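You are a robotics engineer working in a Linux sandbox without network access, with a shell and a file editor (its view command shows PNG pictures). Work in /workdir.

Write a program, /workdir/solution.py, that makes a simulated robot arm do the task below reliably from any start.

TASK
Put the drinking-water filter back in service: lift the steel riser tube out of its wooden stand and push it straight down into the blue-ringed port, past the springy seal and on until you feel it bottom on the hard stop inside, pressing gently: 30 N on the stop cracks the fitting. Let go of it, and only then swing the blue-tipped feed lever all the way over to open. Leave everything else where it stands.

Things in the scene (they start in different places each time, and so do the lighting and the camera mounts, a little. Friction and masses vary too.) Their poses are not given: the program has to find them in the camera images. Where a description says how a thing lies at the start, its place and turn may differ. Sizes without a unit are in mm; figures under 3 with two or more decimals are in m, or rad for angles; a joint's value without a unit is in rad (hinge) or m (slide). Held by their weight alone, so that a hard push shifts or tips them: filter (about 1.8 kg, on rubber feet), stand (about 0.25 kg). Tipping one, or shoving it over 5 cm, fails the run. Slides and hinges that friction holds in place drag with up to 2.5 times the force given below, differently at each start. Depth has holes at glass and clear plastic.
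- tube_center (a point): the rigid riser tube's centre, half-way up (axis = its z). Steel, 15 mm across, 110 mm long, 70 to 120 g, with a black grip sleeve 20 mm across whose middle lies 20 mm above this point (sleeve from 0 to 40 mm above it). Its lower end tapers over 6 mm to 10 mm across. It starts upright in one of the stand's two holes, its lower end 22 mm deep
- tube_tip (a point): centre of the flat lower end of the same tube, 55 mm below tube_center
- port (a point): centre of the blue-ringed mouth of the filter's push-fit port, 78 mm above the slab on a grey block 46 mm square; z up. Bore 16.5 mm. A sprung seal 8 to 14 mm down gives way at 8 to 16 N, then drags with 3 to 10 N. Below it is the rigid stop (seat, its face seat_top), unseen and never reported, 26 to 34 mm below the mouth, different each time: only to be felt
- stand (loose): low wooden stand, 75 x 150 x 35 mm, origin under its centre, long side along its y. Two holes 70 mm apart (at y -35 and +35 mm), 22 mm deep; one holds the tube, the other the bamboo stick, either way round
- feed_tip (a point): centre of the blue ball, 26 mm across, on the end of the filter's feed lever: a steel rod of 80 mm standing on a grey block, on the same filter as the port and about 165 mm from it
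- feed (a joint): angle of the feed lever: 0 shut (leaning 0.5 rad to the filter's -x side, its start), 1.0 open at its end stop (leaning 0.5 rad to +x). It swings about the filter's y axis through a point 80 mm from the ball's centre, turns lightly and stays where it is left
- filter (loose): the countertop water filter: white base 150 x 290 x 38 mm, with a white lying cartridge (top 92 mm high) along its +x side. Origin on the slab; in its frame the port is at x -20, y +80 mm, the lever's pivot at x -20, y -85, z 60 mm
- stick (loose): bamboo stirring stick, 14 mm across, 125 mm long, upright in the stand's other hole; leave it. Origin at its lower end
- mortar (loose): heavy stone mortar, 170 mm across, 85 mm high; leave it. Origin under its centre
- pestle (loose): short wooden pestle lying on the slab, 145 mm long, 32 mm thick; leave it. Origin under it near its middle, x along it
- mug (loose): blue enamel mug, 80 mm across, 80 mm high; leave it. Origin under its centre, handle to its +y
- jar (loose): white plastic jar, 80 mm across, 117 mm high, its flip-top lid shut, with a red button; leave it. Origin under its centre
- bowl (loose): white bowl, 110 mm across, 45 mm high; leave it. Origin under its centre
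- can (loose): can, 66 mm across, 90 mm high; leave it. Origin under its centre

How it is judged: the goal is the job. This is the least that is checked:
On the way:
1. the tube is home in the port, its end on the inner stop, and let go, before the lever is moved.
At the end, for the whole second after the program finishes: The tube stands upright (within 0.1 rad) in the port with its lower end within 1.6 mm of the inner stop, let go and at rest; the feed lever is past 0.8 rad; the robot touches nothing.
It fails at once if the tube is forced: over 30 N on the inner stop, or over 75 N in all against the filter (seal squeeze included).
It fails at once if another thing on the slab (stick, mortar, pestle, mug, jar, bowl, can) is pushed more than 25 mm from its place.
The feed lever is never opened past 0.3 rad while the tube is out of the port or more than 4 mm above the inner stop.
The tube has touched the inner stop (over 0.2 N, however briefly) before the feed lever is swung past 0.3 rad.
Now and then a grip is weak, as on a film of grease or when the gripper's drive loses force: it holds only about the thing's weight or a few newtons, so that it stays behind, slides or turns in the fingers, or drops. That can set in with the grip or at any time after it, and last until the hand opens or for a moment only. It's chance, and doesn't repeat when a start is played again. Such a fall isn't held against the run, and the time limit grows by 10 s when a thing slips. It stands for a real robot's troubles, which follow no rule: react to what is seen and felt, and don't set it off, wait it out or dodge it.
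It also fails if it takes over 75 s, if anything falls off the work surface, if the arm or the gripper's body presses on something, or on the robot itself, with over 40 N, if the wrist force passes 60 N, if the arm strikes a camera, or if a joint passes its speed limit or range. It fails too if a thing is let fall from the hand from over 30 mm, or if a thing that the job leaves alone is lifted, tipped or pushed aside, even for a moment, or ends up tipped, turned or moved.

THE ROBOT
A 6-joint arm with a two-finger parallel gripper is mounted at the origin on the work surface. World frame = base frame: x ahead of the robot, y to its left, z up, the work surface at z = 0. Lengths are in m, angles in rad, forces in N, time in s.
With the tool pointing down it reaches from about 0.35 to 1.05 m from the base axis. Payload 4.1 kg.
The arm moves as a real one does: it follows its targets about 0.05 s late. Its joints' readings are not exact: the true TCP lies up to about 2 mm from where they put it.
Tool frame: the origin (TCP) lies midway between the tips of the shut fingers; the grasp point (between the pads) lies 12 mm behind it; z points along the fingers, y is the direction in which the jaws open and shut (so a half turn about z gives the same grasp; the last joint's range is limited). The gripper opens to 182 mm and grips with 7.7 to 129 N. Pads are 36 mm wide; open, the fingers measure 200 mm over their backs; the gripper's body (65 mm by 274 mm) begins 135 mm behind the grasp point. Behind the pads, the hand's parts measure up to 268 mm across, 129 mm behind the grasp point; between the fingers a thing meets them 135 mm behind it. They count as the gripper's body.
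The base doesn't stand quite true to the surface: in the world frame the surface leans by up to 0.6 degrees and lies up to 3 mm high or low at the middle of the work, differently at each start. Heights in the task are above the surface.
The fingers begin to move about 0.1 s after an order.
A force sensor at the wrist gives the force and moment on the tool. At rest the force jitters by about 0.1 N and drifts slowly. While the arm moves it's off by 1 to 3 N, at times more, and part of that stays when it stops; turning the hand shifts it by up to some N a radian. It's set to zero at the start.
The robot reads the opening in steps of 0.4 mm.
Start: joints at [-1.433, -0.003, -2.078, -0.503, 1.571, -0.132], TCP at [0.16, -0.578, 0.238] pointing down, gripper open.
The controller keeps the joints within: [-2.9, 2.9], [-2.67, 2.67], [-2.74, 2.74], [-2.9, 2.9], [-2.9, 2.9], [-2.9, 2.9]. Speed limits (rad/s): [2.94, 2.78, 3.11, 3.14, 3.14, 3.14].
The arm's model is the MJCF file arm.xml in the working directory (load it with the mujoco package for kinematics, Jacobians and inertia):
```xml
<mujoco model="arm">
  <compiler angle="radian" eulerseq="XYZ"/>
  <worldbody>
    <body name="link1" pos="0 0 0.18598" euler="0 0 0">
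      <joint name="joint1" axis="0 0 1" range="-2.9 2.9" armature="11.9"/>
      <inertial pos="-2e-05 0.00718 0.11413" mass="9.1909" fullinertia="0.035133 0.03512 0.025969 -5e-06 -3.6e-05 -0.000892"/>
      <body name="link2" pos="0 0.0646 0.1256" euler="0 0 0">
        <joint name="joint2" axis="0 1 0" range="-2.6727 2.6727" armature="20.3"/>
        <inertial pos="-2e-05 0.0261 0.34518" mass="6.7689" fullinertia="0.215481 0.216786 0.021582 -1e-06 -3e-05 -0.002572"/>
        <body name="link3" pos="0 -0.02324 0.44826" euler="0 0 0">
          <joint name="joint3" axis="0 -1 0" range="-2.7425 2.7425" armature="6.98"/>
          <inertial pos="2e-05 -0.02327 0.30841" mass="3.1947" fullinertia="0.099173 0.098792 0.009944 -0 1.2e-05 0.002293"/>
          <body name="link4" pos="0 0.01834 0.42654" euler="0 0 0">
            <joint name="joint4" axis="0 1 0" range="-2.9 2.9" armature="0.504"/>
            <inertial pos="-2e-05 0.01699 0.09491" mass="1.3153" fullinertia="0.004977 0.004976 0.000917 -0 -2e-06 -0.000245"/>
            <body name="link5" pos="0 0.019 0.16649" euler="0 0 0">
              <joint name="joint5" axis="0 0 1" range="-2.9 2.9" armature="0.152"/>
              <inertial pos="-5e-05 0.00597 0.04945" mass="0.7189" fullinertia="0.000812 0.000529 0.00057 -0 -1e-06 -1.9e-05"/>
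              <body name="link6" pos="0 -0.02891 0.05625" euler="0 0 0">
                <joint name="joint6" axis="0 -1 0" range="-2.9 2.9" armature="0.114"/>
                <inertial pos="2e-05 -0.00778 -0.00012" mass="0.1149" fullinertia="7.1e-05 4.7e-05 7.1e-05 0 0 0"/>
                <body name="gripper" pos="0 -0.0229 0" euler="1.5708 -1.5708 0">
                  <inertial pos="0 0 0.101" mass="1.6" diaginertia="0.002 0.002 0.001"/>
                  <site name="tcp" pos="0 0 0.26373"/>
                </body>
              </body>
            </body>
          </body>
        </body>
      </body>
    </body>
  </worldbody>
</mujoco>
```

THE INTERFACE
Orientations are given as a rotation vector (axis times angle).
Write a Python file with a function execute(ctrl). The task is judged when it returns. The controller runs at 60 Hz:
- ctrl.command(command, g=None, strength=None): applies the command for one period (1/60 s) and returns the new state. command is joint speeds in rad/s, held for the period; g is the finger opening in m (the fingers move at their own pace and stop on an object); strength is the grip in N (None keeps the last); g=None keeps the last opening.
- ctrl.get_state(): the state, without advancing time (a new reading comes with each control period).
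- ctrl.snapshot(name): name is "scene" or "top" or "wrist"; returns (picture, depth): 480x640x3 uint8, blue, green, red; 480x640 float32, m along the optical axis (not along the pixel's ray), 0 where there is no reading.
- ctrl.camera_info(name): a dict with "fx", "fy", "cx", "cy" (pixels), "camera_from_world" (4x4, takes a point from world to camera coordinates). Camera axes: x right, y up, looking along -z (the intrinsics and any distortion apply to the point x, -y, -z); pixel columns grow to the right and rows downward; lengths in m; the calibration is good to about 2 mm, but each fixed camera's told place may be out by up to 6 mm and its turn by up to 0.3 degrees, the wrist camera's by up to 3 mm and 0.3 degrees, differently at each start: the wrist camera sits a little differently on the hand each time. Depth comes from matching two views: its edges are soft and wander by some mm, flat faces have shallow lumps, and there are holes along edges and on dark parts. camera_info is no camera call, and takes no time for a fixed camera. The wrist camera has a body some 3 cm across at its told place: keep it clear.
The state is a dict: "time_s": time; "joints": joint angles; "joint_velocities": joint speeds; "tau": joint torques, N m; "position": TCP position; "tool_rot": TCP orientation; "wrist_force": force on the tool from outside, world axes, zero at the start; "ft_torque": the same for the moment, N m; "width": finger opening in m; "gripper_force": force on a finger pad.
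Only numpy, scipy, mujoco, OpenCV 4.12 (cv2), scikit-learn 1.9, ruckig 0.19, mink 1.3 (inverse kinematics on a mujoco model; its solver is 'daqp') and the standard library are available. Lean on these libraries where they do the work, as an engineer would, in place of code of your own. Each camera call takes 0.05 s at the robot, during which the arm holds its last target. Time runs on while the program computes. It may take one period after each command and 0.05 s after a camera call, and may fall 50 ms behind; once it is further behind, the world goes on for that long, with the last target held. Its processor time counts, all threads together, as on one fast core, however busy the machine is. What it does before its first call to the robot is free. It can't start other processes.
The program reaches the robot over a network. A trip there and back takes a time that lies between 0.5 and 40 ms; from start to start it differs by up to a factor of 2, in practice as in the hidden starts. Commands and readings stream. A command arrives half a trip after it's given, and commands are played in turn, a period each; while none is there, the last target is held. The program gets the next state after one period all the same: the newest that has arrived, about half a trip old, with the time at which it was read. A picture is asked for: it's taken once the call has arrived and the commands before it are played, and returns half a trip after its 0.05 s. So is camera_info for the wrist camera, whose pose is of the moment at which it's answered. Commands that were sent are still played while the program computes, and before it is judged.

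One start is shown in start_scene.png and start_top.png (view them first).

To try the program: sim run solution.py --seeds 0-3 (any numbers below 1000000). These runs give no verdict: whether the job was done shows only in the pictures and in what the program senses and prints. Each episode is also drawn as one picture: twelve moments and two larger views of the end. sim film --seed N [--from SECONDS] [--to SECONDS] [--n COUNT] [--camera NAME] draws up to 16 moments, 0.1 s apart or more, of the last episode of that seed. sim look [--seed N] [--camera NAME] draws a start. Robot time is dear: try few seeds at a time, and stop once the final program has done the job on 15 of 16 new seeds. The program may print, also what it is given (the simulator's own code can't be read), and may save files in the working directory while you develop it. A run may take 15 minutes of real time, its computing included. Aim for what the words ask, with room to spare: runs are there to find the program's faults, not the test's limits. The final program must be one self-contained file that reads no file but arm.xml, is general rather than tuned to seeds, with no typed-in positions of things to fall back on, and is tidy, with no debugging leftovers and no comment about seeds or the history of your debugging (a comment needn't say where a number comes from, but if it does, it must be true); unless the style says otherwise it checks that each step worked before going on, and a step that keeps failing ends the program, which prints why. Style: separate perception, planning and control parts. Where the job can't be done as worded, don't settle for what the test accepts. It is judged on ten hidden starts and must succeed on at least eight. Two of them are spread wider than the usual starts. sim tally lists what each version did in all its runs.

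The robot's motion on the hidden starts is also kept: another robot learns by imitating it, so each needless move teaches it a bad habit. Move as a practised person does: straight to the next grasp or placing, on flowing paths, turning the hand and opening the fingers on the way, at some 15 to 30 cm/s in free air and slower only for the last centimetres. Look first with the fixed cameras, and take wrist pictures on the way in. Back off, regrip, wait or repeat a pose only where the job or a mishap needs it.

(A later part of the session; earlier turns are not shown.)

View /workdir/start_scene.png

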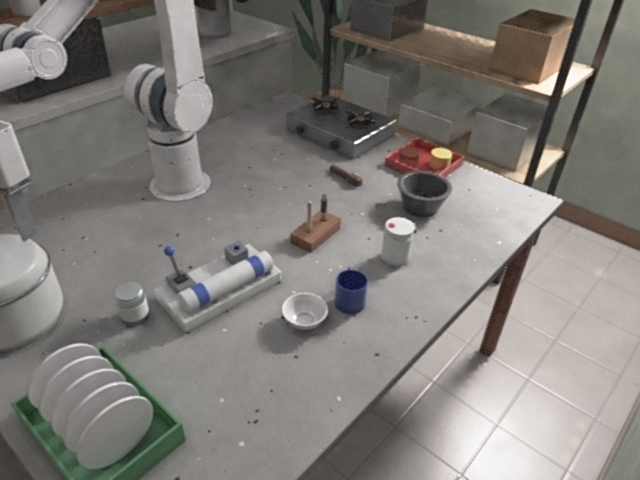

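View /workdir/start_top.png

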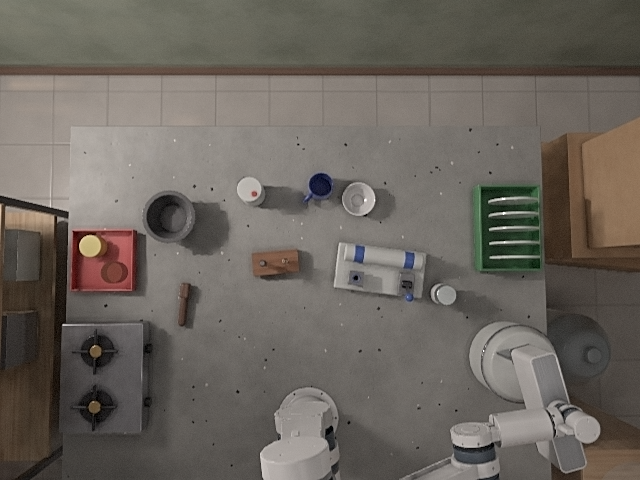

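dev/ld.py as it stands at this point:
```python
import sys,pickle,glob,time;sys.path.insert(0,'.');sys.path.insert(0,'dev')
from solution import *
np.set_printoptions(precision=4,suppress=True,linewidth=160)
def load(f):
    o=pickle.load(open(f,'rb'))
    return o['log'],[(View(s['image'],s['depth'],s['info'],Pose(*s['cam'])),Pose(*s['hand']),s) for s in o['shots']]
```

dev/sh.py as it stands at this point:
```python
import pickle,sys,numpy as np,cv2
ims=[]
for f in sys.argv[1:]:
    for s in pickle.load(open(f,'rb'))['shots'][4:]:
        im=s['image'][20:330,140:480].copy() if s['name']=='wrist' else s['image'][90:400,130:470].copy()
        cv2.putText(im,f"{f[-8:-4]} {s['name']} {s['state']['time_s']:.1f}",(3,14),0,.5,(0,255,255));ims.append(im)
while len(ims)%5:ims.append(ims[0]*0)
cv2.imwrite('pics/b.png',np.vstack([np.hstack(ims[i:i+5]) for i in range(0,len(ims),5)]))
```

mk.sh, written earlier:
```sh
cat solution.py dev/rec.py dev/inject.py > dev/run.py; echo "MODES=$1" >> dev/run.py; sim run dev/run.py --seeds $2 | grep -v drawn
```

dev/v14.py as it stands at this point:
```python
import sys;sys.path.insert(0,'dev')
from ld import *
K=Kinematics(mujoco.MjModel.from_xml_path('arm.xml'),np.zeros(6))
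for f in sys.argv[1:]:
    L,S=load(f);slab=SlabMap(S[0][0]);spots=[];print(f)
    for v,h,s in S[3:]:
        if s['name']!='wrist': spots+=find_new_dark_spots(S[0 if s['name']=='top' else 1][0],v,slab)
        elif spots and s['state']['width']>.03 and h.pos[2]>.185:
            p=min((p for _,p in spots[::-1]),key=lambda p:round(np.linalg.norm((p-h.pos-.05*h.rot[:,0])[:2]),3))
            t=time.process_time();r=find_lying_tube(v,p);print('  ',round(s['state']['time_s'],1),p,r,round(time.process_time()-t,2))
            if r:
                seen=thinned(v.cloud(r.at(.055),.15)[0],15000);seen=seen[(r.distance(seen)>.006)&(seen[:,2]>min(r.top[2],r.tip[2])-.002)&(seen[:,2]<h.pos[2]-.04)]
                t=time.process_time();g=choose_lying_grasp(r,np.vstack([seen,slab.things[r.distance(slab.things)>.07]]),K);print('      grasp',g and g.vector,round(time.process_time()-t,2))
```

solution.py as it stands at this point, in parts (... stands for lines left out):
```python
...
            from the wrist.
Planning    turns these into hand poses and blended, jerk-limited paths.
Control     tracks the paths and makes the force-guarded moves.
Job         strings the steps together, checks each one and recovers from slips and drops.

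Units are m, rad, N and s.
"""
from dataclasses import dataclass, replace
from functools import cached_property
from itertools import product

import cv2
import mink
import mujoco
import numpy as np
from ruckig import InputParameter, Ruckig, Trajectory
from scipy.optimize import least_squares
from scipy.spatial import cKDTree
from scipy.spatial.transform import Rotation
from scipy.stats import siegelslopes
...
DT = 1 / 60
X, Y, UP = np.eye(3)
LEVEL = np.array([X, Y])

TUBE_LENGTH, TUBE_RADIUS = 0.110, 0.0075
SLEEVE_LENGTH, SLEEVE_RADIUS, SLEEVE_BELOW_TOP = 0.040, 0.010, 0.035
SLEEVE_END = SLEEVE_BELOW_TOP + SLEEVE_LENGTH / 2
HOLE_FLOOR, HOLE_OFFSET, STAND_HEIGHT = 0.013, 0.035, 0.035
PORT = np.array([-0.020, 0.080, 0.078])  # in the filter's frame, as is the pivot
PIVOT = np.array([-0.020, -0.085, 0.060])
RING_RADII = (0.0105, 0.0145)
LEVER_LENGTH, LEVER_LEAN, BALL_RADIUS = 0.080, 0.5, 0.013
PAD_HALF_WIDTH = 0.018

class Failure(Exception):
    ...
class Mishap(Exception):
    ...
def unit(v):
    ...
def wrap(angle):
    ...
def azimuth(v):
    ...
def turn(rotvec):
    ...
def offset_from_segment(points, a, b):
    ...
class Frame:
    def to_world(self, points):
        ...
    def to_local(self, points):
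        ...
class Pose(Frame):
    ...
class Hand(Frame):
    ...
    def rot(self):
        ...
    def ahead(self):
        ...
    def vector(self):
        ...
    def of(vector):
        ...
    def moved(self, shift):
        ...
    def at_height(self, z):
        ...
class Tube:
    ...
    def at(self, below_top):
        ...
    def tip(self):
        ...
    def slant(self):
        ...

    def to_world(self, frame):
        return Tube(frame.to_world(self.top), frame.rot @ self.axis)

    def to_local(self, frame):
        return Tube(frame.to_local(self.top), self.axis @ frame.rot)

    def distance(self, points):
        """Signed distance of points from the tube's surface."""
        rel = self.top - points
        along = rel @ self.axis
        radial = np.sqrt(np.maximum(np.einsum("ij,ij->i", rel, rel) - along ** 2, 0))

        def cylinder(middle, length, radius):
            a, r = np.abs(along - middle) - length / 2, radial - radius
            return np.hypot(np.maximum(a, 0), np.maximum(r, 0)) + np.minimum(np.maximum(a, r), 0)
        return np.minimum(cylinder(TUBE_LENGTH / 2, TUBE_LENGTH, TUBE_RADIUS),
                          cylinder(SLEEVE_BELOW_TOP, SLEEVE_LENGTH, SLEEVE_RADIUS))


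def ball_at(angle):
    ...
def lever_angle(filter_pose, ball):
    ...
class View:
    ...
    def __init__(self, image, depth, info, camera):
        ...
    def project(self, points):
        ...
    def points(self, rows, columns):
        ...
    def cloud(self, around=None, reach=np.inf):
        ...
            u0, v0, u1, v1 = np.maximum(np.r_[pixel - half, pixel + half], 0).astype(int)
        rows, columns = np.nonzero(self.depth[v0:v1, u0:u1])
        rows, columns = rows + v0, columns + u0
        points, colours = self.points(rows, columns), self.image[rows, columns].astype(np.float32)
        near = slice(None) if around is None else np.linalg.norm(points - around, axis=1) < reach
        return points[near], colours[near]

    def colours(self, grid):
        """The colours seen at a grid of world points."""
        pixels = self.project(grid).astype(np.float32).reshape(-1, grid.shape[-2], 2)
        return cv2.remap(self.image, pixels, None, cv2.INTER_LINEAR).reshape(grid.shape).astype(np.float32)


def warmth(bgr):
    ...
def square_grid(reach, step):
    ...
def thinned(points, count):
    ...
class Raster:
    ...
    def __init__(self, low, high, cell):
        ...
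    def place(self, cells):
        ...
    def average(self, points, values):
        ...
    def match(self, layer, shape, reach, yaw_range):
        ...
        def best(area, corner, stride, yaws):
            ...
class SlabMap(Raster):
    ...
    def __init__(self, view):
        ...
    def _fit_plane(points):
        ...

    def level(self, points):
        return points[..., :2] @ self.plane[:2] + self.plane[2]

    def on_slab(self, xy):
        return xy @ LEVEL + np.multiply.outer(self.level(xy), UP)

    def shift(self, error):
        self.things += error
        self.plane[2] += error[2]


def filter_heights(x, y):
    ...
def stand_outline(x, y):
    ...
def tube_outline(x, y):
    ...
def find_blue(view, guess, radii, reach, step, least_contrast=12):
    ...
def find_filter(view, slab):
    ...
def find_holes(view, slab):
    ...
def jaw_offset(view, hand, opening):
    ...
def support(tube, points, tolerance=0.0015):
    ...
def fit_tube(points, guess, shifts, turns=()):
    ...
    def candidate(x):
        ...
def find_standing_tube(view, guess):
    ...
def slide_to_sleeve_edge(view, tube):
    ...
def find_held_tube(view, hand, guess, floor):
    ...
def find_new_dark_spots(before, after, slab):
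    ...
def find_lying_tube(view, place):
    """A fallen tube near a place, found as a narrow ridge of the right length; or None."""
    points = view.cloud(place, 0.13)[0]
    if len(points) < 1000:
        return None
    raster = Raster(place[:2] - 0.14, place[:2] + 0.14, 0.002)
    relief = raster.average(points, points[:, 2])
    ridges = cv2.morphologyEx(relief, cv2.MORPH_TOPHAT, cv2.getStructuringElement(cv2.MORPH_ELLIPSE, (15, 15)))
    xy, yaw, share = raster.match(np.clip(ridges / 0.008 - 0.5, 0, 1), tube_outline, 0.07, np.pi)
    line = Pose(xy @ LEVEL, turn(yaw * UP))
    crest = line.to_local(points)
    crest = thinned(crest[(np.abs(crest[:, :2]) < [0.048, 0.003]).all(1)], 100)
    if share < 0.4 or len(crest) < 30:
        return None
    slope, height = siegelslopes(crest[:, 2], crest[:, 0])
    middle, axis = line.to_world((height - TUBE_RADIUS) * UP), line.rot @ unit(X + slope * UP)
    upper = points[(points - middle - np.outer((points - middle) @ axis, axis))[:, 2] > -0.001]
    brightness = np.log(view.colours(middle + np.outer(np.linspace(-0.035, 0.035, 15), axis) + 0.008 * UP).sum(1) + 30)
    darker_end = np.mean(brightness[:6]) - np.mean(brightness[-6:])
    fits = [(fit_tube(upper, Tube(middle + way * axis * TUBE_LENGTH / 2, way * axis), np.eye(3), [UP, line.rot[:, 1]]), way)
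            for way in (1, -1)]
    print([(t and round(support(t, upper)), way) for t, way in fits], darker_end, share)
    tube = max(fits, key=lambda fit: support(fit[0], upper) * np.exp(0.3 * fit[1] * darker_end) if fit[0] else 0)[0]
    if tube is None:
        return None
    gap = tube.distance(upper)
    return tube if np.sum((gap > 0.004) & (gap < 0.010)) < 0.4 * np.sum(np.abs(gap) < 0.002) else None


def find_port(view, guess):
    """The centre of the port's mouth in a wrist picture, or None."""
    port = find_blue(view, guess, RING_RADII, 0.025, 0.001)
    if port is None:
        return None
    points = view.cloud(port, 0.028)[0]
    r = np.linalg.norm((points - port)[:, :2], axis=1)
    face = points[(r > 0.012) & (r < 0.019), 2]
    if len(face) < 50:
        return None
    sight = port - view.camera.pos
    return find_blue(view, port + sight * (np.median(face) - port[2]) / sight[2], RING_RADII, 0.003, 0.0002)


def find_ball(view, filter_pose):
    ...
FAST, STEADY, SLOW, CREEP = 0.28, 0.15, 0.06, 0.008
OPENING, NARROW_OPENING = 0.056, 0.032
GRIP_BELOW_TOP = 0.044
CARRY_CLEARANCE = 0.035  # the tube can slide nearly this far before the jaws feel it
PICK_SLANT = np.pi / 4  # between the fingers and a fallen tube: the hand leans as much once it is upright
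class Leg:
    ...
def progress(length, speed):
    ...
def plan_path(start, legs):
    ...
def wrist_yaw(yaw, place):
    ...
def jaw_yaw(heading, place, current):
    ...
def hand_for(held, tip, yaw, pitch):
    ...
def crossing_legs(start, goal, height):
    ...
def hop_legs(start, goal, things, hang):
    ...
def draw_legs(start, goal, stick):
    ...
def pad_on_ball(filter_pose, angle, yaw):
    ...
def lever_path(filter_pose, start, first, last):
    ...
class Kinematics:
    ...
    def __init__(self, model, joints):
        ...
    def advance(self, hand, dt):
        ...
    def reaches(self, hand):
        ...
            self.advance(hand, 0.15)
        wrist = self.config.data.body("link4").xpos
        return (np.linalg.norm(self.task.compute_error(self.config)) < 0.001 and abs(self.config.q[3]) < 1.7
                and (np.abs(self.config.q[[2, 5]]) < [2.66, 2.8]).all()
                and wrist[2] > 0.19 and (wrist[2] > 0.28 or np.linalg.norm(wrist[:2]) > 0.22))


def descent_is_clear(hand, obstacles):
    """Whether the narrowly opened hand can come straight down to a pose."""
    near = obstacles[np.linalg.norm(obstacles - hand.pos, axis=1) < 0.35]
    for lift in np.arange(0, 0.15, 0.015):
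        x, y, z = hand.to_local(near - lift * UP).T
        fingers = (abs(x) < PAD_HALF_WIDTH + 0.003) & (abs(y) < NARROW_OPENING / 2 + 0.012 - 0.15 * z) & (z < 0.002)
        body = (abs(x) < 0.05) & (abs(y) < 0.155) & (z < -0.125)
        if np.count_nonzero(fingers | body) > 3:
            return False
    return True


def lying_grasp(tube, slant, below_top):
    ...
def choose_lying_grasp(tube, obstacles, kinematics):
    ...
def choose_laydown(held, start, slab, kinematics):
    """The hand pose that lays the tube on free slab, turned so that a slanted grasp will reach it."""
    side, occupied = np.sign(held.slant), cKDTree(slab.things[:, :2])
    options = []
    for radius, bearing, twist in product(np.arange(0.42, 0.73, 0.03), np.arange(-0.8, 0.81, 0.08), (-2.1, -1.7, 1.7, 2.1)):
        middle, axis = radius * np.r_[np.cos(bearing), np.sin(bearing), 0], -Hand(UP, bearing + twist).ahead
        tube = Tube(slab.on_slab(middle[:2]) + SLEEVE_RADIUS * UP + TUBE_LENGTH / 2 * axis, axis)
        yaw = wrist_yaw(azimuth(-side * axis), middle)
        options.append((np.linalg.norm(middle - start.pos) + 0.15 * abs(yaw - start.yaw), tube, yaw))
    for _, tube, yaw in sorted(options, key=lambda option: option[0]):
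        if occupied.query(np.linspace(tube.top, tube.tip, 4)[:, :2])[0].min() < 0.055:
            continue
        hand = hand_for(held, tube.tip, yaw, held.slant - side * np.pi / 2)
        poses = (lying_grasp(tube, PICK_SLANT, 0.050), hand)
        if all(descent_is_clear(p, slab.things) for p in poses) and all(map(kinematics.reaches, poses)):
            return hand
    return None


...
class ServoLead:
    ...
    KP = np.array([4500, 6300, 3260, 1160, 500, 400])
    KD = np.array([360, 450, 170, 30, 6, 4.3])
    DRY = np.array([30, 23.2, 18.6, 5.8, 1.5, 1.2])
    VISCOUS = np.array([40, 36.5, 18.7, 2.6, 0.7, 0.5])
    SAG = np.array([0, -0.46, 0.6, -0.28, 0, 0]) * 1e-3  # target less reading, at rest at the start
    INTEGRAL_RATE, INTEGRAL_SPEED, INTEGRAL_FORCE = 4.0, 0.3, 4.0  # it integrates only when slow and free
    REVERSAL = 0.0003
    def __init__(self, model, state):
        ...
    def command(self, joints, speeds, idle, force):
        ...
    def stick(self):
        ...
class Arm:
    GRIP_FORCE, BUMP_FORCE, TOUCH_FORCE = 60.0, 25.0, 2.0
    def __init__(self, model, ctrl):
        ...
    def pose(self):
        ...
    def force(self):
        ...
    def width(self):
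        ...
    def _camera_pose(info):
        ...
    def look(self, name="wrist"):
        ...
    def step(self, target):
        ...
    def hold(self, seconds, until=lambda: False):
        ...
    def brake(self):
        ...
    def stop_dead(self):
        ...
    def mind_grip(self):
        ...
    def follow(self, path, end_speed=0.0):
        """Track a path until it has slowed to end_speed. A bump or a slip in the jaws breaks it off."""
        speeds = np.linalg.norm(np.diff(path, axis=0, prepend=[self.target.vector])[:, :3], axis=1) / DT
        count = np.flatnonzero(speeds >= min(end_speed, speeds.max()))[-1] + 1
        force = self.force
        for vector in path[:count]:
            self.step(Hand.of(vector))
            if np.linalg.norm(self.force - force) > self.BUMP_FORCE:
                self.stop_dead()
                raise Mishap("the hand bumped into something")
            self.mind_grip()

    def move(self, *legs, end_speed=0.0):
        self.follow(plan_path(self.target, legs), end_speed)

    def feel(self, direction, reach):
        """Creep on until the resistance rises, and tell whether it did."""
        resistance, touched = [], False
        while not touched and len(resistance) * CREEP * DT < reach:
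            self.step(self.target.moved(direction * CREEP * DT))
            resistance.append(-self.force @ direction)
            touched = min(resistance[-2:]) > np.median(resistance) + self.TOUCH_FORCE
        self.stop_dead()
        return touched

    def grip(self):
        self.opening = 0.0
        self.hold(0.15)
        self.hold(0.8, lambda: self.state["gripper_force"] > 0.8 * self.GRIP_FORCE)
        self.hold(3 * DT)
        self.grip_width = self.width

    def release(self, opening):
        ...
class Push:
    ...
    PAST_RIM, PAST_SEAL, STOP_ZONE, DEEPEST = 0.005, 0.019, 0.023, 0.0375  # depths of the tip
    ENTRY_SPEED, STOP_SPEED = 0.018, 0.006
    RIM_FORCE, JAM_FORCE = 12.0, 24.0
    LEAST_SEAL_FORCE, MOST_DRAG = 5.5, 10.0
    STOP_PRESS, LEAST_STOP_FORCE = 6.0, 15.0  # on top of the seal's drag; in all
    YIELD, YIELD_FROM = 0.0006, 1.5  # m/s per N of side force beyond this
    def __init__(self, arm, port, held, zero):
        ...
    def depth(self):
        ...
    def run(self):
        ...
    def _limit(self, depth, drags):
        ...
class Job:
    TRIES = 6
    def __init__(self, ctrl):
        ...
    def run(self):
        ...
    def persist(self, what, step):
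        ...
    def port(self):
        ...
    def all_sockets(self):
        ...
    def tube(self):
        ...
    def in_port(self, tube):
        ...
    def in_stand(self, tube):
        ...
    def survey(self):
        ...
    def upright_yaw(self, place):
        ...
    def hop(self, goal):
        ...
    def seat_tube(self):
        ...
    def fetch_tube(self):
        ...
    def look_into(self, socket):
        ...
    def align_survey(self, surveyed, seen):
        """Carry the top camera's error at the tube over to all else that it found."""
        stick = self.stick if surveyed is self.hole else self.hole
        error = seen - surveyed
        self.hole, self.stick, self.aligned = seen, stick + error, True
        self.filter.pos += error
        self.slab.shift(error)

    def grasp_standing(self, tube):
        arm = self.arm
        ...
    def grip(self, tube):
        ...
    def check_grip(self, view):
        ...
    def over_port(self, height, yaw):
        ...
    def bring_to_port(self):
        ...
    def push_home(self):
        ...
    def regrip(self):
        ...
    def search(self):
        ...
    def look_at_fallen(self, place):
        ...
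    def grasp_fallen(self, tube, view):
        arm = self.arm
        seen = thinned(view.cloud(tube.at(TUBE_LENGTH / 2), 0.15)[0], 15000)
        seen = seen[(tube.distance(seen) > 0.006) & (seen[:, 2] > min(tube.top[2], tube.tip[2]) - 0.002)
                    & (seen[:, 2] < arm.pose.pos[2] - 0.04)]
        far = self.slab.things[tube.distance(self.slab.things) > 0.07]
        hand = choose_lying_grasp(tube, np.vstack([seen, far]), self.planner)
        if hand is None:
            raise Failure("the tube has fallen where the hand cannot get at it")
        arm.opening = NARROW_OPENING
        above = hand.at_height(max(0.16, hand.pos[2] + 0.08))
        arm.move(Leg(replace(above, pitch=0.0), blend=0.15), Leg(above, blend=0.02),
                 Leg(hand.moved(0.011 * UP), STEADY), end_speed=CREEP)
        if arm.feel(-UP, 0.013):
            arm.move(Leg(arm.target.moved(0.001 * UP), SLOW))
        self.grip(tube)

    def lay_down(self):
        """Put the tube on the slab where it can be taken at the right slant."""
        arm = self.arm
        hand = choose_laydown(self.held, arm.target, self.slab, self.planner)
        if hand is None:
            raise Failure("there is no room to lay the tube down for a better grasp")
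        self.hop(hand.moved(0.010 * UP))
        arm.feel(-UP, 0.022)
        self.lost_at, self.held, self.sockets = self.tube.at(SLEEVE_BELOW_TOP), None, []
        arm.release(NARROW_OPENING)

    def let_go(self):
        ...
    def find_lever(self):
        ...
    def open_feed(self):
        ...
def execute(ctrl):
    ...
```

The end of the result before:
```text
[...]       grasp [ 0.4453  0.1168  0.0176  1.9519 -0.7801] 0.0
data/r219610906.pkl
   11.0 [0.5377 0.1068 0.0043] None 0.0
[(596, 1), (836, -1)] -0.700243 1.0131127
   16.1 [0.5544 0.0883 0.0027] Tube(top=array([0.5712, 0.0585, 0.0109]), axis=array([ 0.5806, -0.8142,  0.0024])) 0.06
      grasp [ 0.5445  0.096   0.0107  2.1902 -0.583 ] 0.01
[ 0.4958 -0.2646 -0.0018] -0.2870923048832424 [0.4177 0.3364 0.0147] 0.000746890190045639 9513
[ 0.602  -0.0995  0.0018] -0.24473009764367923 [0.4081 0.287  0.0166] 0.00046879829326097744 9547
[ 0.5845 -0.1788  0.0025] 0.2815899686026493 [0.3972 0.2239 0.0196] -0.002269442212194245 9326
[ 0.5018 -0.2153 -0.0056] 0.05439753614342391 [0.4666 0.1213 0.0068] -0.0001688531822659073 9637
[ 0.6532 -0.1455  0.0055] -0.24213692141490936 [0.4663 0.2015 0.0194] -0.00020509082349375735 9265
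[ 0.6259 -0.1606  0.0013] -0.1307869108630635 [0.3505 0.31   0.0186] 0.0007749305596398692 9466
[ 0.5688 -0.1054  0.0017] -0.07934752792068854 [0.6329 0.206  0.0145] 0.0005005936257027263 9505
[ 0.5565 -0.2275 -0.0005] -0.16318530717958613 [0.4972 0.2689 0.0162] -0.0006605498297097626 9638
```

```bash
cd /workdir; cat > dev/ed.py <<'E'
s=open('solution.py').read()
def between(a,b,new):
    global s
    i=s.index(a);j=s.index(b,i);s=s[:i]+new+s[j:]
def rep(a,b):
    global s
    assert s.count(a)==1,(s.count(a),a);s=s.replace(a,b)
def save(): open('solution.py','w').write(s)
E
python - <<'E'
exec(open('dev/ed.py').read())
between("    upper = points[(points - middle","    if tube is None:\n        return None\n    gap",'''    options = [Tube(middle + way * TUBE_LENGTH / 2, way) for way in (axis, -axis)]
    upper = points[options[0].height_of(points) > -0.001]
    fits = [fit_tube(upper, option, np.eye(3), [UP, line.rot[:, 1]]) for option in options]
    tube = max(filter(None, fits), key=lambda fit: support(fit, upper), default=None)
''')
rep("share < 0.4 or len(crest)","share < 0.55 or len(crest)")
rep('''    def distance(self, points):''','''    def height_of(self, points):
        """How far points lie above the nearest part of the axis."""
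        return points[:, 2] - self.at(np.clip((self.top - points) @ self.axis, 0, TUBE_LENGTH))[:, 2]

    def distance(self, points):''')
rep("def find_port(",'''def find_obstacles(view, tube, slab, ceiling):
    """Points round a fallen tube that the hand must miss: near ones as now seen, the rest as surveyed."""
    seen = thinned(view.cloud(tube.at(TUBE_LENGTH / 2), 0.16)[0], 15000)
    seen = seen[(tube.distance(seen) > 0.008) & (tube.height_of(seen) > 0.003) & (seen[:, 2] < ceiling)]
    return np.vstack([seen, slab.things[tube.distance(slab.things) > 0.07]])


def find_port(''')
between("        seen = thinned(view.cloud(tube.at(TUBE_LENGTH / 2), 0.15)","        if hand is None:",'''        obstacles = find_obstacles(view, tube, self.slab, ceiling=arm.pose.pos[2] - 0.03)
        hand = choose_lying_grasp(tube, obstacles, self.planner)
''')
save()
t=open('dev/v14.py').read()
t=t.replace("np.vstack([seen,slab.things[r.distance(slab.things)>.07]])","find_obstacles(v,r,slab,h.pos[2]-.03)");open('dev/v14.py','w').write(t)
E
OMP_NUM_THREADS=1 python dev/v14.py data/r22*.pkl data/r2196*.pkl | grep -E "grasp|None|data"
sh dev/mk.sh "[('carry',.06,14,.03)]" 9; sh dev/mk.sh "[('near',.09,14,.03)]" 10-11;
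```

```text
data/r220034269.pkl
      grasp [0.6915 0.0624 0.0003 1.9881 0.    ] 0.02
      grasp [0.6938 0.0551 0.0004 1.9682 0.    ] 0.02
      grasp [0.6922 0.0625 0.0009 1.9966 0.    ] 0.02
   24.2 [ 0.6455  0.0831 -0.0007] None 0.03
      grasp [0.691  0.0626 0.0002 1.9765 0.    ] 0.02
      grasp [0.6916 0.0623 0.0008 1.9781 0.    ] 0.02
   38.6 [ 0.6455  0.0831 -0.0007] None 0.03
      grasp [0.6909 0.0622 0.0002 1.9749 0.    ] 0.02
data/r220053314.pkl
      grasp [ 0.5931  0.0117  0.0391 -0.1673  0.    ] 0.04
data/r220155966.pkl
      grasp [ 0.6048 -0.0905  0.0339  1.2426  0.    ] 0.04
      grasp [ 0.6033 -0.0283 -0.0051  1.6964  0.    ] 0.02
      grasp [ 0.6012 -0.0132  0.0049  1.7083 -0.5763] 0.02
   29.4 [ 0.5251 -0.1642  0.062 ] None 0.06
      grasp [ 0.6019 -0.0281 -0.0045  1.6861  0.    ] 0.02
   40.4 [ 0.5792 -0.155   0.0353] None 0.05
      grasp [ 0.6018 -0.0283 -0.0048  1.6833  0.    ] 0.02
data/r219604112.pkl
      grasp [ 0.4453  0.1168  0.0176  1.9519 -0.7801] 0.02
data/r219610906.pkl
   11.0 [0.5377 0.1068 0.0043] None 0.0
      grasp [ 0.5445  0.0958  0.0107  2.1951 -0.5791] 0.02
seed 9: ran (28.26 s, 0.27 s of it while the program computed)
  peaks (forces smoothed over 0.04 s; joint_speed as a share of its limit): {'wrist_N': 21.15, 'joint_speed': 0.64}
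  printed:
    inject ('carry', 0.06, 14, 0.03) 6.7
    7.6 s: the tube slipped in the fingers
    lying [ 0.575 -0.002  0.049] [-0.1  -0.91  0.4 ] grasp [ 0.579  0.043  0.025  1.465 -0.377]
    21.4 s: the tube is on the stop, 30.9 mm deep
    26.9 s: the feed is open, the lever at 1.00 rad
    saved /workdir/data/r220406737.pkl
1 run
seed 10: ran (56.83 s, 0.42 s of it while the program computed)
  peaks (forces smoothed over 0.04 s; joint_speed as a share of its limit): {'wrist_N': 37.97, 'joint_speed': 0.53}
  printed:
    inject ('near', 0.09, 14, 0.03) 6.01
    6.7 s: the tube slipped in the fingers
    lying [ 0.686 -0.003  0.049] [ 0.99 -0.15 -0.  ] grasp [ 0.599  0.01   0.039 -0.153  0.   ]
    lying [0.568 0.185 0.011] [ 0.79 -0.61 -0.01] grasp [5.430e-01 2.050e-01 1.000e-03 2.488e+00 0.000e+00]
    24.6 s: the hand bumped into something
    lying [0.57  0.184 0.012] [ 0.81 -0.59  0.  ] grasp [5.440e-01 2.030e-01 2.000e-03 2.513e+00 0.000e+00]
    30.2 s: the hand bumped into something
    lying [0.571 0.184 0.011] [ 0.8  -0.59 -0.  ] grasp [5.450e-01 2.030e-01 1.000e-03 2.505e+00 0.000e+00]
    35.8 s: the hand bumped into something
    lying [0.571 0.183 0.011] [ 0.8 -0.6 -0. ] grasp [ 0.534  0.211  0.011  2.496 -0.587]
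    50.0 s: the tube is on the stop, 31.6 mm deep
    55.4 s: the feed is open, the lever at 1.00 rad
    saved /workdir/data/r220507243.pkl
seed 11: ran (13.23 s, 0.23 s of it while the program computed)
  peaks (forces smoothed over 0.04 s; joint_speed as a share of its limit): {'wrist_N': 2.04, 'joint_speed': 0.28}
  printed:
    inject ('near', 0.09, 14, 0.03) 8.22
    8.9 s: the tube slipped in the fingers
    lying [ 0.57  -0.21   0.045] [-0.23 -0.97  0.01] grasp None
    Stopped: the tube has fallen where the hand cannot get at it
    saved /workdir/data/r220429145.pkl
2 run
```

```bash
cd /workdir; ls -la data | tail -4; cat > dev/v15.py <<'E'
import sys;sys.path.insert(0,'dev')
from ld import *
L,S=load('data/r220507243.pkl')
for l in L:
    if 24.0<l['time_s']<24.65:print(round(l['time_s'],2),l['position'],l['cmd'][2].round(4),l['wrist_force'].round(1),l['width'])
K=Kinematics(mujoco.MjModel.from_xml_path('arm.xml'),np.zeros(6))
for f,t,p in (('data/r220507243.pkl',20,(.55,.2,0)),('data/r220155966.pkl',27.1,(.6,-.03,0)),('data/r220429145.pkl',11,(.578,-.18,.04))):
    L,S=load(f);slab=SlabMap(S[0][0])
    v,h,s=min((x for x in S if x[2]['name']=='wrist'),key=lambda x:abs(x[2]['state']['time_s']-t));r=find_lying_tube(v,np.array(p));print(f,s['state']['time_s'],r)
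    P=v.cloud(r.at(.055),.06)[0];print(' floor',np.percentile(P[:,2],[5,30,50]))
    ob=find_obstacles(v,r,slab,h.pos[2]-.03);g=lying_grasp(r,PICK_SLANT,.05);print(' reaches',K.reaches(g),K.config.q)
    for lift in np.arange(0,.15,.015):
        q=ob[np.linalg.norm(ob-g.pos,axis=1)<.35];x,y,z=g.to_local(q-lift*UP).T
        fi=(abs(x)<.021)&(abs(y)<.028-.15*z)&(z<.002);b=(abs(x)<.05)&(abs(y)<.155)&(z<-.125)
        if fi.sum()+b.sum()>3:print('  ',round(lift,3),fi.sum(),b.sum(),q[fi|b].mean(0))
E
python dev/v15.py; python dev/sh.py data/r220507243.pkl data/r220429145.pkl
```

View /workdir/pics/b.png

```text
-rw-r--r-- 1 agent agent 66069014 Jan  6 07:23 r220155966.pkl
-rw-r--r-- 1 agent agent 24804610 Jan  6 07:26 r220406737.pkl
-rw-r--r-- 1 agent agent 19853644 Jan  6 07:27 r220429145.pkl
-rw-r--r-- 1 agent agent 49688967 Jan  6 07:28 r220507243.pkl
24.01 [0.543  0.2045 0.0045] 0.0041 [ 0.2 -0.1  0.1] 0.031816
24.02 [0.543  0.2045 0.0044] 0.004 [ 0.2 -0.  -0. ] 0.031816
24.04 [0.543  0.2045 0.0043] 0.0039 [ 0.2 -0.3  0. ] 0.031816
24.06 [0.543  0.2045 0.0041] 0.0037 [ 0.2 -0.3  0. ] 0.031816
24.07 [0.543  0.2045 0.004 ] 0.0036 [ 0.2 -0.3  0.2] 0.031816
24.09 [0.543  0.2045 0.0039] 0.0035 [ 0.4 -0.1  0.1] 0.031816
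24.11 [0.543  0.2045 0.0038] 0.0033 [ 0.4 -0.1  0.1] 0.031816
24.12 [0.543  0.2045 0.0036] 0.0032 [ 0.3 -0.1  0. ] 0.031816
24.14 [0.543  0.2045 0.0035] 0.0031 [ 0.2 -0.1  0. ] 0.031816
24.16 [0.543  0.2045 0.0034] 0.0029 [ 0.3 -0.1  0.1] 0.031816
24.18 [0.543  0.2045 0.0032] 0.0028 [ 0.4 -0.1 -0.1] 0.031816
24.19 [0.543  0.2045 0.0031] 0.0027 [ 0.3 -0.1 -0.2] 0.031816
24.21 [0.543  0.2045 0.0029] 0.0025 [ 0.2 -0.   0. ] 0.031816
24.23 [0.543  0.2045 0.0028] 0.0024 [0.2 0.  0.1] 0.031816
24.24 [0.543  0.2045 0.0027] 0.0023 [ 0.2 -0.2 -0. ] 0.031816
24.26 [0.5431 0.2045 0.0026] 0.0021 [-1.7 -0.6  6.2] 0.031816
24.27 [0.5431 0.2046 0.0025] 0.002 [-8.3 -2.1 16.1] 0.032203999999999997
24.29 [0.5431 0.2046 0.0024] 0.002 [-15.5  -3.5  27. ] 0.032203999999999997
24.31 [0.5431 0.2045 0.0024] 0.002 [-19.1  -3.8  35.3] 0.032203999999999997
24.32 [0.5431 0.2046 0.0024] 0.002 [-18.8  -3.6  34.3] 0.032203999999999997
24.34 [0.5432 0.2046 0.0024] 0.002 [-18.6  -3.4  34.5] 0.032203999999999997
24.36 [0.5432 0.2046 0.0025] 0.002 [-18.2  -3.2  33.8] 0.032203999999999997
24.38 [0.5431 0.2046 0.0024] 0.002 [-18.1  -3.2  33.9] 0.032203999999999997
24.39 [0.5431 0.2046 0.0024] 0.002 [-18.   -3.1  33.8] 0.032203999999999997
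24.41 [0.5431 0.2046 0.0024] 0.0021 [-18.   -3.1  33.8] 0.032203999999999997
24.43 [0.5431 0.2046 0.0024] 0.0022 [-18.   -2.9  33.7] 0.032203999999999997
24.44 [0.5431 0.2046 0.0024] 0.0023 [-17.7  -2.9  33. ] 0.032203999999999997
24.46 [0.5431 0.2046 0.0025] 0.0024 [-15.8  -2.7  26.5] 0.032203999999999997
24.48 [0.5431 0.2046 0.0025] 0.0025 [-12.4  -2.1  15.6] 0.032203999999999997
24.49 [0.5431 0.2046 0.0026] 0.0027 [-6.  -0.9  7. ] 0.032203999999999997
24.51 [0.5431 0.2046 0.0026] 0.0027 [-0.8 -0.   1.3] 0.032203999999999997
24.52 [0.5431 0.2045 0.0027] 0.0027 [-0.3 -0.5 -0.2] 0.032203999999999997
24.54 [0.5432 0.2045 0.0028] 0.0027 [ 0.8 -0.   1. ] 0.032203999999999997
24.56 [0.5431 0.2045 0.0028] 0.0027 [ 0.5 -0.1  0.2] 0.032203999999999997
24.57 [0.5431 0.2045 0.0027] 0.0027 [-0.3 -0.2 -0.8] 0.032203999999999997
24.59 [0.5431 0.2045 0.0028] 0.0027 [ 0.6 -0.   0.6] 0.032203999999999997
24.61 [0.5431 0.2045 0.0028] 0.0027 [ 0.4 -0.1  0.3] 0.031816
24.62 [0.5431 0.2046 0.0028] 0.0027 [-0.  -0.2 -0.3] 0.031816
24.64 [0.5431 0.2045 0.0028] 0.0027 [ 0.6 -0.   0.3] 0.031816
data/r220507243.pkl 19.875 Tube(top=array([0.5682, 0.1851, 0.0107]), axis=array([ 0.7922, -0.6102, -0.0107]))
 floor [0.0005 0.0016 0.0022]
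 reaches True [-0.001   0.5754 -1.8181 -0.1419  2.0214 -2.6483]
   0.0 0 31 [0.6454 0.1044 0.1118]
   0.015 0 5 [0.5325 0.0225 0.095 ]
data/r220155966.pkl 27.125 Tube(top=array([ 0.6072, -0.0586,  0.0052]), axis=array([ 0.1263, -0.9919,  0.0094]))
 floor [-0.0061 -0.005  -0.0044]
 reaches True [-0.4661  0.5458 -2.0086 -0.4822  2.1907 -2.3272]
   0.0 3 4 [ 0.6156 -0.1036  0.0984]
   0.015 3 2 [ 0.621  -0.0995  0.1109]
data/r220429145.pkl 11.8167 Tube(top=array([ 0.5698, -0.2097,  0.0452]), axis=array([-0.2422, -0.9701,  0.012 ]))
 floor [0.0332 0.0361 0.0489]
 reaches True [-0.7389  0.4506 -2.0766 -0.5227  2.2332 -2.2162]
   0.0 804 0 [ 0.5828 -0.1966  0.0796]
   0.015 588 0 [ 0.5867 -0.1868  0.0797]
   0.03 324 0 [ 0.5894 -0.1812  0.0803]
   0.045 48 0 [ 0.6011 -0.1808  0.0837]
```

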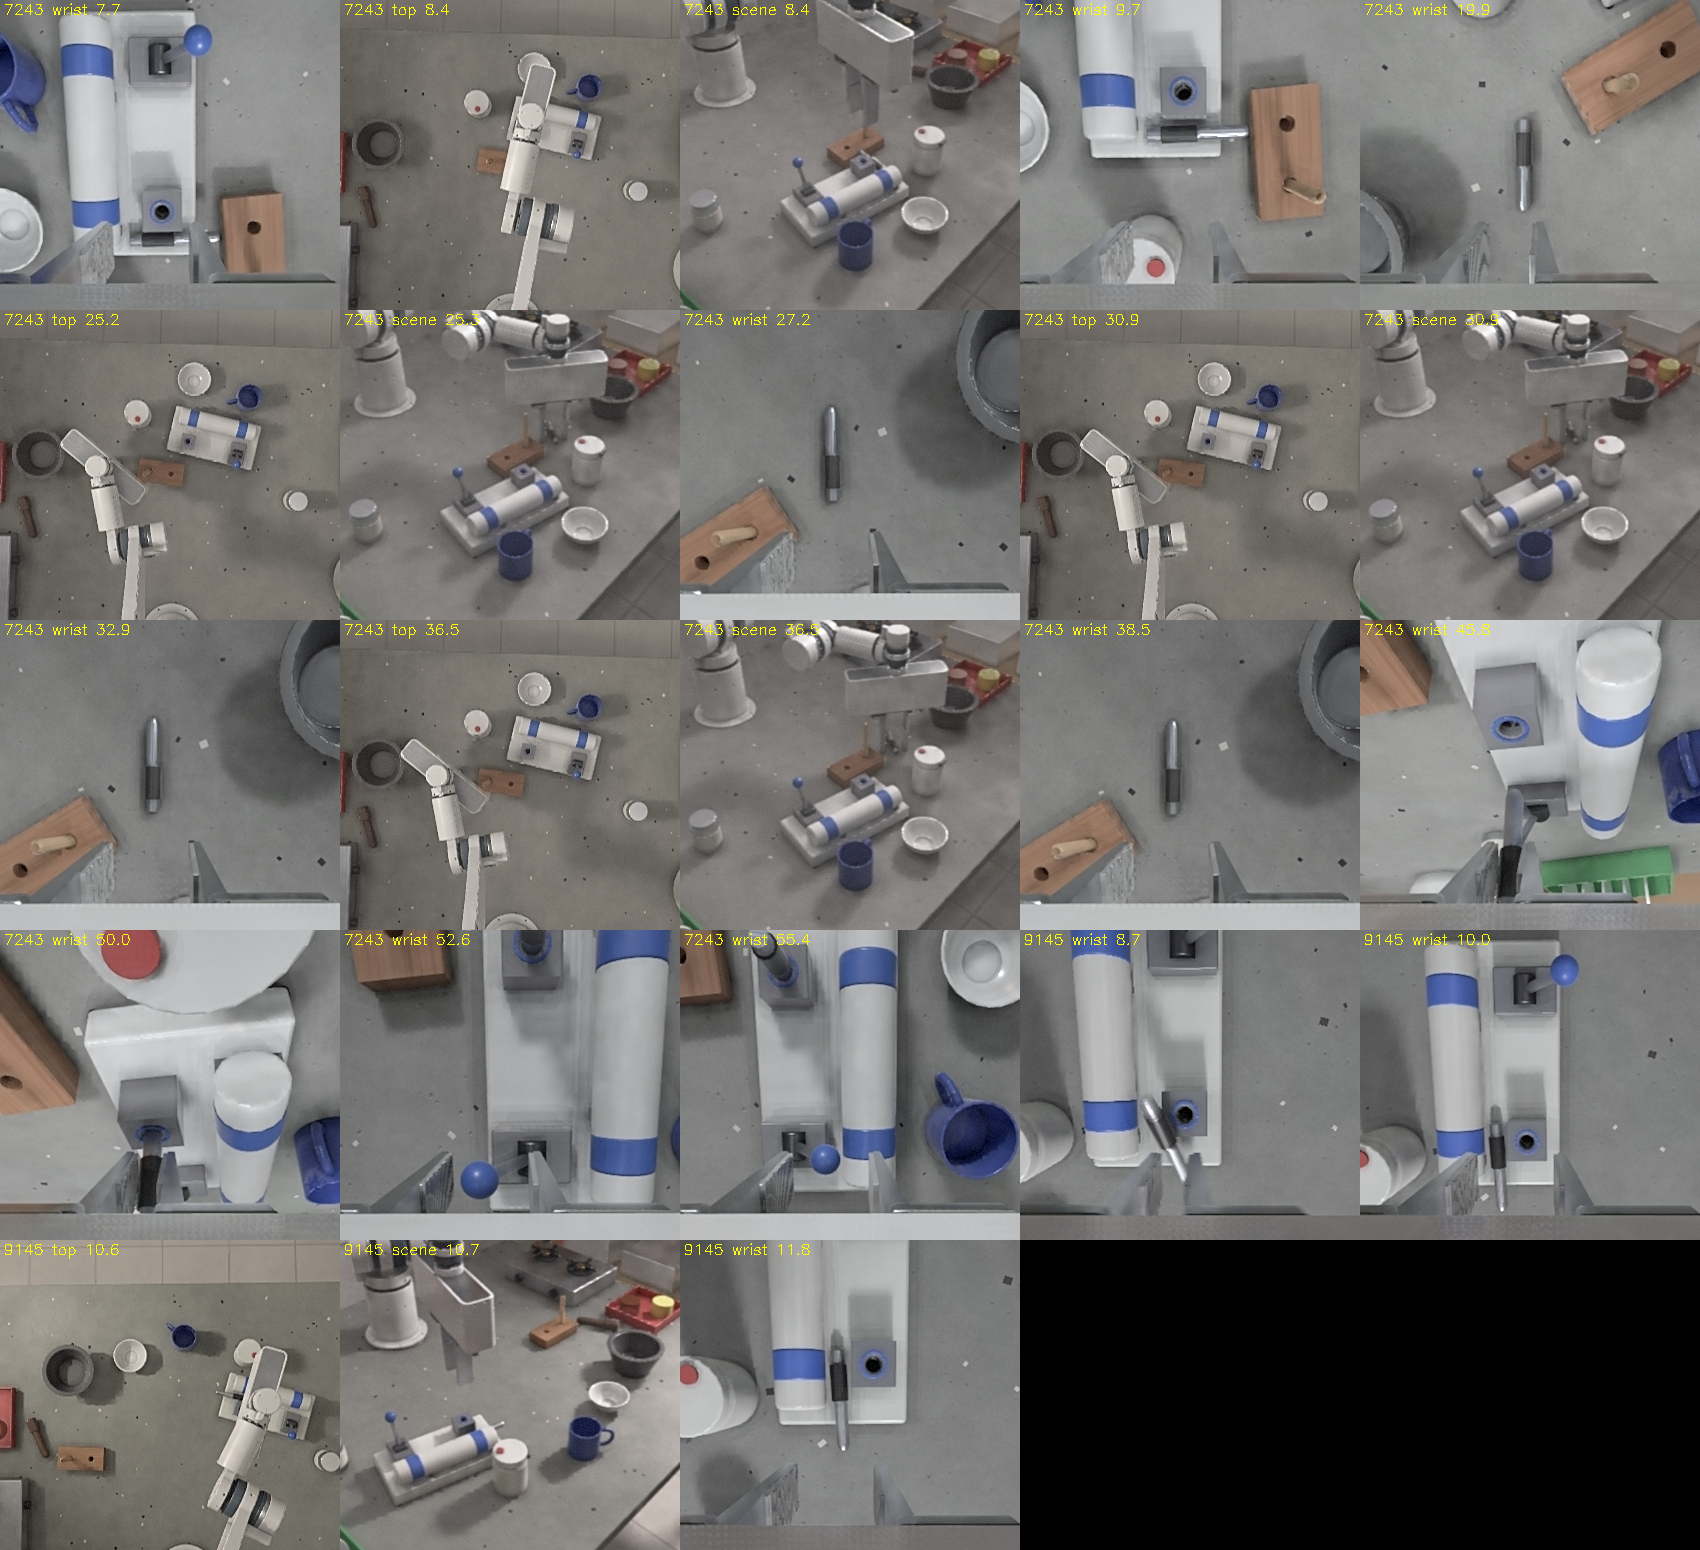

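```bash
cd /workdir; cat > dev/v16.py <<'E'
import sys;sys.path.insert(0,'dev')
from ld import *
def V(im,d,info,*a): return View(im,d,info,Arm._camera_pose(info))
items=[]
for f in sorted(glob.glob('data/g*')):
    o=pickle.load(open(f,'rb'));s=o['state'];items.append((f,V(*o['wrist']),Pose(s['position'],Rotation.from_rotvec(s['tool_rot']).as_matrix())))
for f in ('data/r219822029.pkl','data/r220034269.pkl','data/r220053314.pkl','data/r220155966.pkl','data/r219739072.pkl','data/r219791168.pkl','data/r219604112.pkl'):
    L,S=load(f);items.append((f,S[2][0],S[2][1]))
Z=[]
for f,v,h in items:
    p=h.to_local(v.cloud(h.pos,.16)[0]);r=[]
    for side in(-1,1):
        face=np.median(p[(abs(p-[0,side*.091,-.04])<[.012,.008,.028]).all(1),1])
        m=(abs(p-[0,face+side*.0018,-.08])<[.014,.0008,.012]).all(1);r+=[m.sum(),np.median(p[m,2])*1000 if m.any() else np.nan]
    print(f,np.round(r,1));Z.append((r[1]+r[3])/2)
print(np.nanmean(Z[:8]+Z[8:12]),np.nanmin(Z),np.nanmax(Z))
E
python dev/v16.py
```

```text
data/g0_27569.pkl [268.  -83.2 157.  -80. ]
data/g1_65421.pkl [258.  -79.6 156.  -79. ]
data/g2_13044.pkl [243.  -81.6 109.  -79. ]
data/g3_86110.pkl [152.  -80.1  83.  -78.8]
data/g4_18032.pkl [177.  -80.7  93.  -76.4]
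data/g5_57803.pkl [105.  -79.5  89.  -80.7]
data/g6_44410.pkl [276.  -82.9 167.  -79.7]
data/g7_74196.pkl [173.  -81.3 156.  -81.4]
data/r219822029.pkl [228.  -79.8 247.  -83.6]
data/r220034269.pkl [290.  -83.  146.  -80.3]
data/r220053314.pkl [369.  -82.3 158.  -77.8]
data/r220155966.pkl [183.  -76.9 149.  -77.8]
data/r219739072.pkl [276.  -82.9 167.  -79.7]
data/r219791168.pkl [168.  -81.2 141.  -81.9]
data/r219604112.pkl [265.  -83.6 150.  -80. ]
-80.22478207874555 -81.80368097468747 -77.36159352699156
```

```bash
cd /workdir; python - <<'E'
exec(open('dev/ed.py').read())
between("    def feel(self","    def grip(self):",'''    def feel(self, direction, reach, speed=CREEP):
        """Creep on until the resistance rises, and tell whether it did."""
        resistance, touched = [], False
        while not touched and len(resistance) * speed * DT < reach:
            self.step(self.target.moved(direction * speed * DT))
            resistance.append(-self.force @ direction)
            touched = min(resistance[-2:]) > np.median(resistance) + self.TOUCH_FORCE
        self.stop_dead()
        return touched

''')
rep("        force = self.force\n        for vector","        force = np.linalg.norm(self.force)\n        for vector")
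rep("np.linalg.norm(self.force - force) > self.BUMP_FORCE","np.linalg.norm(self.force) > force + self.BUMP_FORCE")
rep('''Leg(hand.moved(0.011 * UP), STEADY), end_speed=CREEP)
        if arm.feel(-UP, 0.013):''','''Leg(hand.moved(0.007 * UP), STEADY), end_speed=CREEP)
        if arm.feel(-UP, 0.006, CREEP / 2):''')
rep('''        self.hop(hand.moved(0.010 * UP))
        arm.feel(-UP, 0.022)
''','''        self.hop(hand.moved(0.009 * UP))
        arm.feel(-UP, 0.02, 0.6 * CREEP)
''')
rep('''    seen = thinned(view.cloud(tube.at(TUBE_LENGTH / 2), 0.16)[0], 15000)
''','''    seen = thinned(view.without_edges().cloud(tube.at(TUBE_LENGTH / 2), 0.2)[0], 20000)
''')
rep('''    def colours(self, grid):''','''    def without_edges(self):
        """The view without the readings that smear from a near edge to what lies behind it."""
        view = copy(self)
        view.depth = self.depth * (cv2.morphologyEx(self.depth, cv2.MORPH_GRADIENT, np.ones((3, 3))) < 0.009)
        return view

    def colours(self, grid):''')
rep("from dataclasses import","from copy import copy\nfrom dataclasses import")
rep("def descent_is_clear(hand, obstacles):","def descent_is_clear(hand, obstacles, margin=0.015):")
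rep("body = (abs(x) < 0.05) & (abs(y) < 0.155) & (z < -0.125)","body = (abs(x) < 0.033 + margin) & (abs(y) < 0.137 + margin) & (z < margin - 0.141)")
rep('''        poses = (lying_grasp(tube, PICK_SLANT, 0.050), hand)
        if all(descent_is_clear(p, slab.things) for p in poses) and all(map(kinematics.reaches, poses)):
''','''        regrasp = lying_grasp(tube, PICK_SLANT, 0.050)
        if (descent_is_clear(regrasp, slab.things, margin=0.04) and descent_is_clear(hand, slab.things)
                and kinematics.reaches(regrasp) and kinematics.reaches(hand)):
''')
rep('''    def shift(self, error):''','''    def add_post(self, top):
        """Note a thin upright thing, of which the top camera sees too little."""
        post = top + square_grid(0.007, 0.007) @ LEVEL - np.arange(0, 0.06, 0.01)[:, None, None, None] * UP
        self.things = np.vstack([self.things, post.reshape(-1, 3)])

    def shift(self, error):''')
rep('''        self.slab.shift(error)
''','''        self.slab.shift(error)
        self.slab.add_post(self.stick + STICK_LENGTH * UP)
        self.slab.add_post(self.filter.to_world(ball_at(0)) + BALL_RADIUS * UP)
''')
rep("HOLE_FLOOR, HOLE_OFFSET, STAND_HEIGHT = 0.013, 0.035, 0.035","HOLE_FLOOR, HOLE_OFFSET, STAND_HEIGHT, STICK_LENGTH = 0.013, 0.035, 0.035, 0.125")
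save()
E
OMP_NUM_THREADS=1 python dev/v14.py data/r220429145.pkl data/r220053314.pkl data/r220155966.pkl data/r220406737.pkl | grep -E "grasp|None|data"
cat solution.py dev/rec.py > dev/run.py; sim run dev/run.py --seeds 20-27 | grep -v drawn
```

```text
data/r220429145.pkl
      grasp [ 0.5888 -0.1318  0.0342  1.334   0.    ] 0.04
data/r220053314.pkl
      grasp [ 0.601   0.0104  0.0391 -0.1673  0.    ] 0.04
data/r220155966.pkl
      grasp [ 0.592  -0.1284  0.0341  1.2426  0.    ] 0.04
      grasp [ 0.6011 -0.0105  0.0074  1.6964 -0.7774] 0.02
      grasp [ 0.6006 -0.0092  0.0077  1.7083 -0.7763] 0.02
   29.4 [ 0.5251 -0.1642  0.062 ] None 0.05
      grasp [ 0.5998 -0.0103  0.0076  1.6861 -0.7663] 0.02
   40.4 [ 0.5792 -0.155   0.0353] None 0.04
      grasp [ 0.5998 -0.0104  0.0074  1.6833 -0.7704] 0.02
data/r220406737.pkl
      grasp [ 0.5794  0.0432  0.0255  1.465  -0.3769] 0.02
seed 20: ran (16.2 s, 0.17 s of it while the program computed)
  peaks (forces smoothed over 0.04 s; joint_speed as a share of its limit): {'wrist_N': 19.98, 'joint_speed': 0.25}
  printed:
    10.5 s: the tube is on the stop, 27.3 mm deep
    14.8 s: the feed is open, the lever at 1.00 rad
    saved /workdir/data/r220861033.pkl
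seed 21: ran (18.67 s, 0.18 s of it while the program computed)
  peaks (forces smoothed over 0.04 s; joint_speed as a share of its limit): {'wrist_N': 17.9, 'joint_speed': 0.26}
  printed:
    13.1 s: the tube is on the stop, 27.9 mm deep
    17.3 s: the feed is open, the lever at 1.00 rad
    saved /workdir/data/r220863046.pkl
seed 22: ran (17.27 s, 0.16 s of it while the program computed)
  peaks (forces smoothed over 0.04 s; joint_speed as a share of its limit): {'wrist_N': 20.0, 'joint_speed': 0.23}
  printed:
    11.7 s: the tube is on the stop, 28.1 mm deep
    15.9 s: the feed is open, the lever at 0.99 rad
    saved /workdir/data/r220861698.pkl
seed 23: ran (16.67 s, 0.17 s of it while the program computed)
  peaks (forces smoothed over 0.04 s; joint_speed as a share of its limit): {'wrist_N': 21.62, 'joint_speed': 0.31}
  printed:
    11.1 s: the tube is on the stop, 32.0 mm deep
    15.3 s: the feed is open, the lever at 0.99 rad
    saved /workdir/data/r220863085.pkl
seed 24: ran (16.67 s, 0.18 s of it while the program computed)
  peaks (forces smoothed over 0.04 s; joint_speed as a share of its limit): {'wrist_N': 19.64, 'joint_speed': 0.24}
  printed:
    11.0 s: the tube is on the stop, 29.1 mm deep
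    15.3 s: the feed is open, the lever at 1.00 rad
    saved /workdir/data/r220887385.pkl
seed 25: ran (16.98 s, 0.12 s of it while the program computed)
  peaks (forces smoothed over 0.04 s; joint_speed as a share of its limit): {'wrist_N': 18.69, 'joint_speed': 0.25}
  printed:
    11.5 s: the tube is on the stop, 32.7 mm deep
    15.7 s: the feed is open, the lever at 1.01 rad
    saved /workdir/data/r220889194.pkl
seed 26: ran (17.4 s, 0.17 s of it while the program computed)
  peaks (forces smoothed over 0.04 s; joint_speed as a share of its limit): {'wrist_N': 20.07, 'joint_speed': 0.23}
  printed:
    11.8 s: the tube is on the stop, 33.2 mm deep
    16.1 s: the feed is open, the lever at 0.99 rad
    saved /workdir/data/r220891817.pkl
seed 27: ran (18.77 s, 0.17 s of it while the program computed)
  peaks (forces smoothed over 0.04 s; joint_speed as a share of its limit): {'wrist_N': 18.67, 'joint_speed': 0.26}
  printed:
    12.6 s: the fingers slid down the tube with it 27 mm deep
    13.2 s: the tube is on the stop, 28.3 mm deep
    17.4 s: the feed is open, the lever at 1.00 rad
    saved /workdir/data/r220905451.pkl
8 run
```

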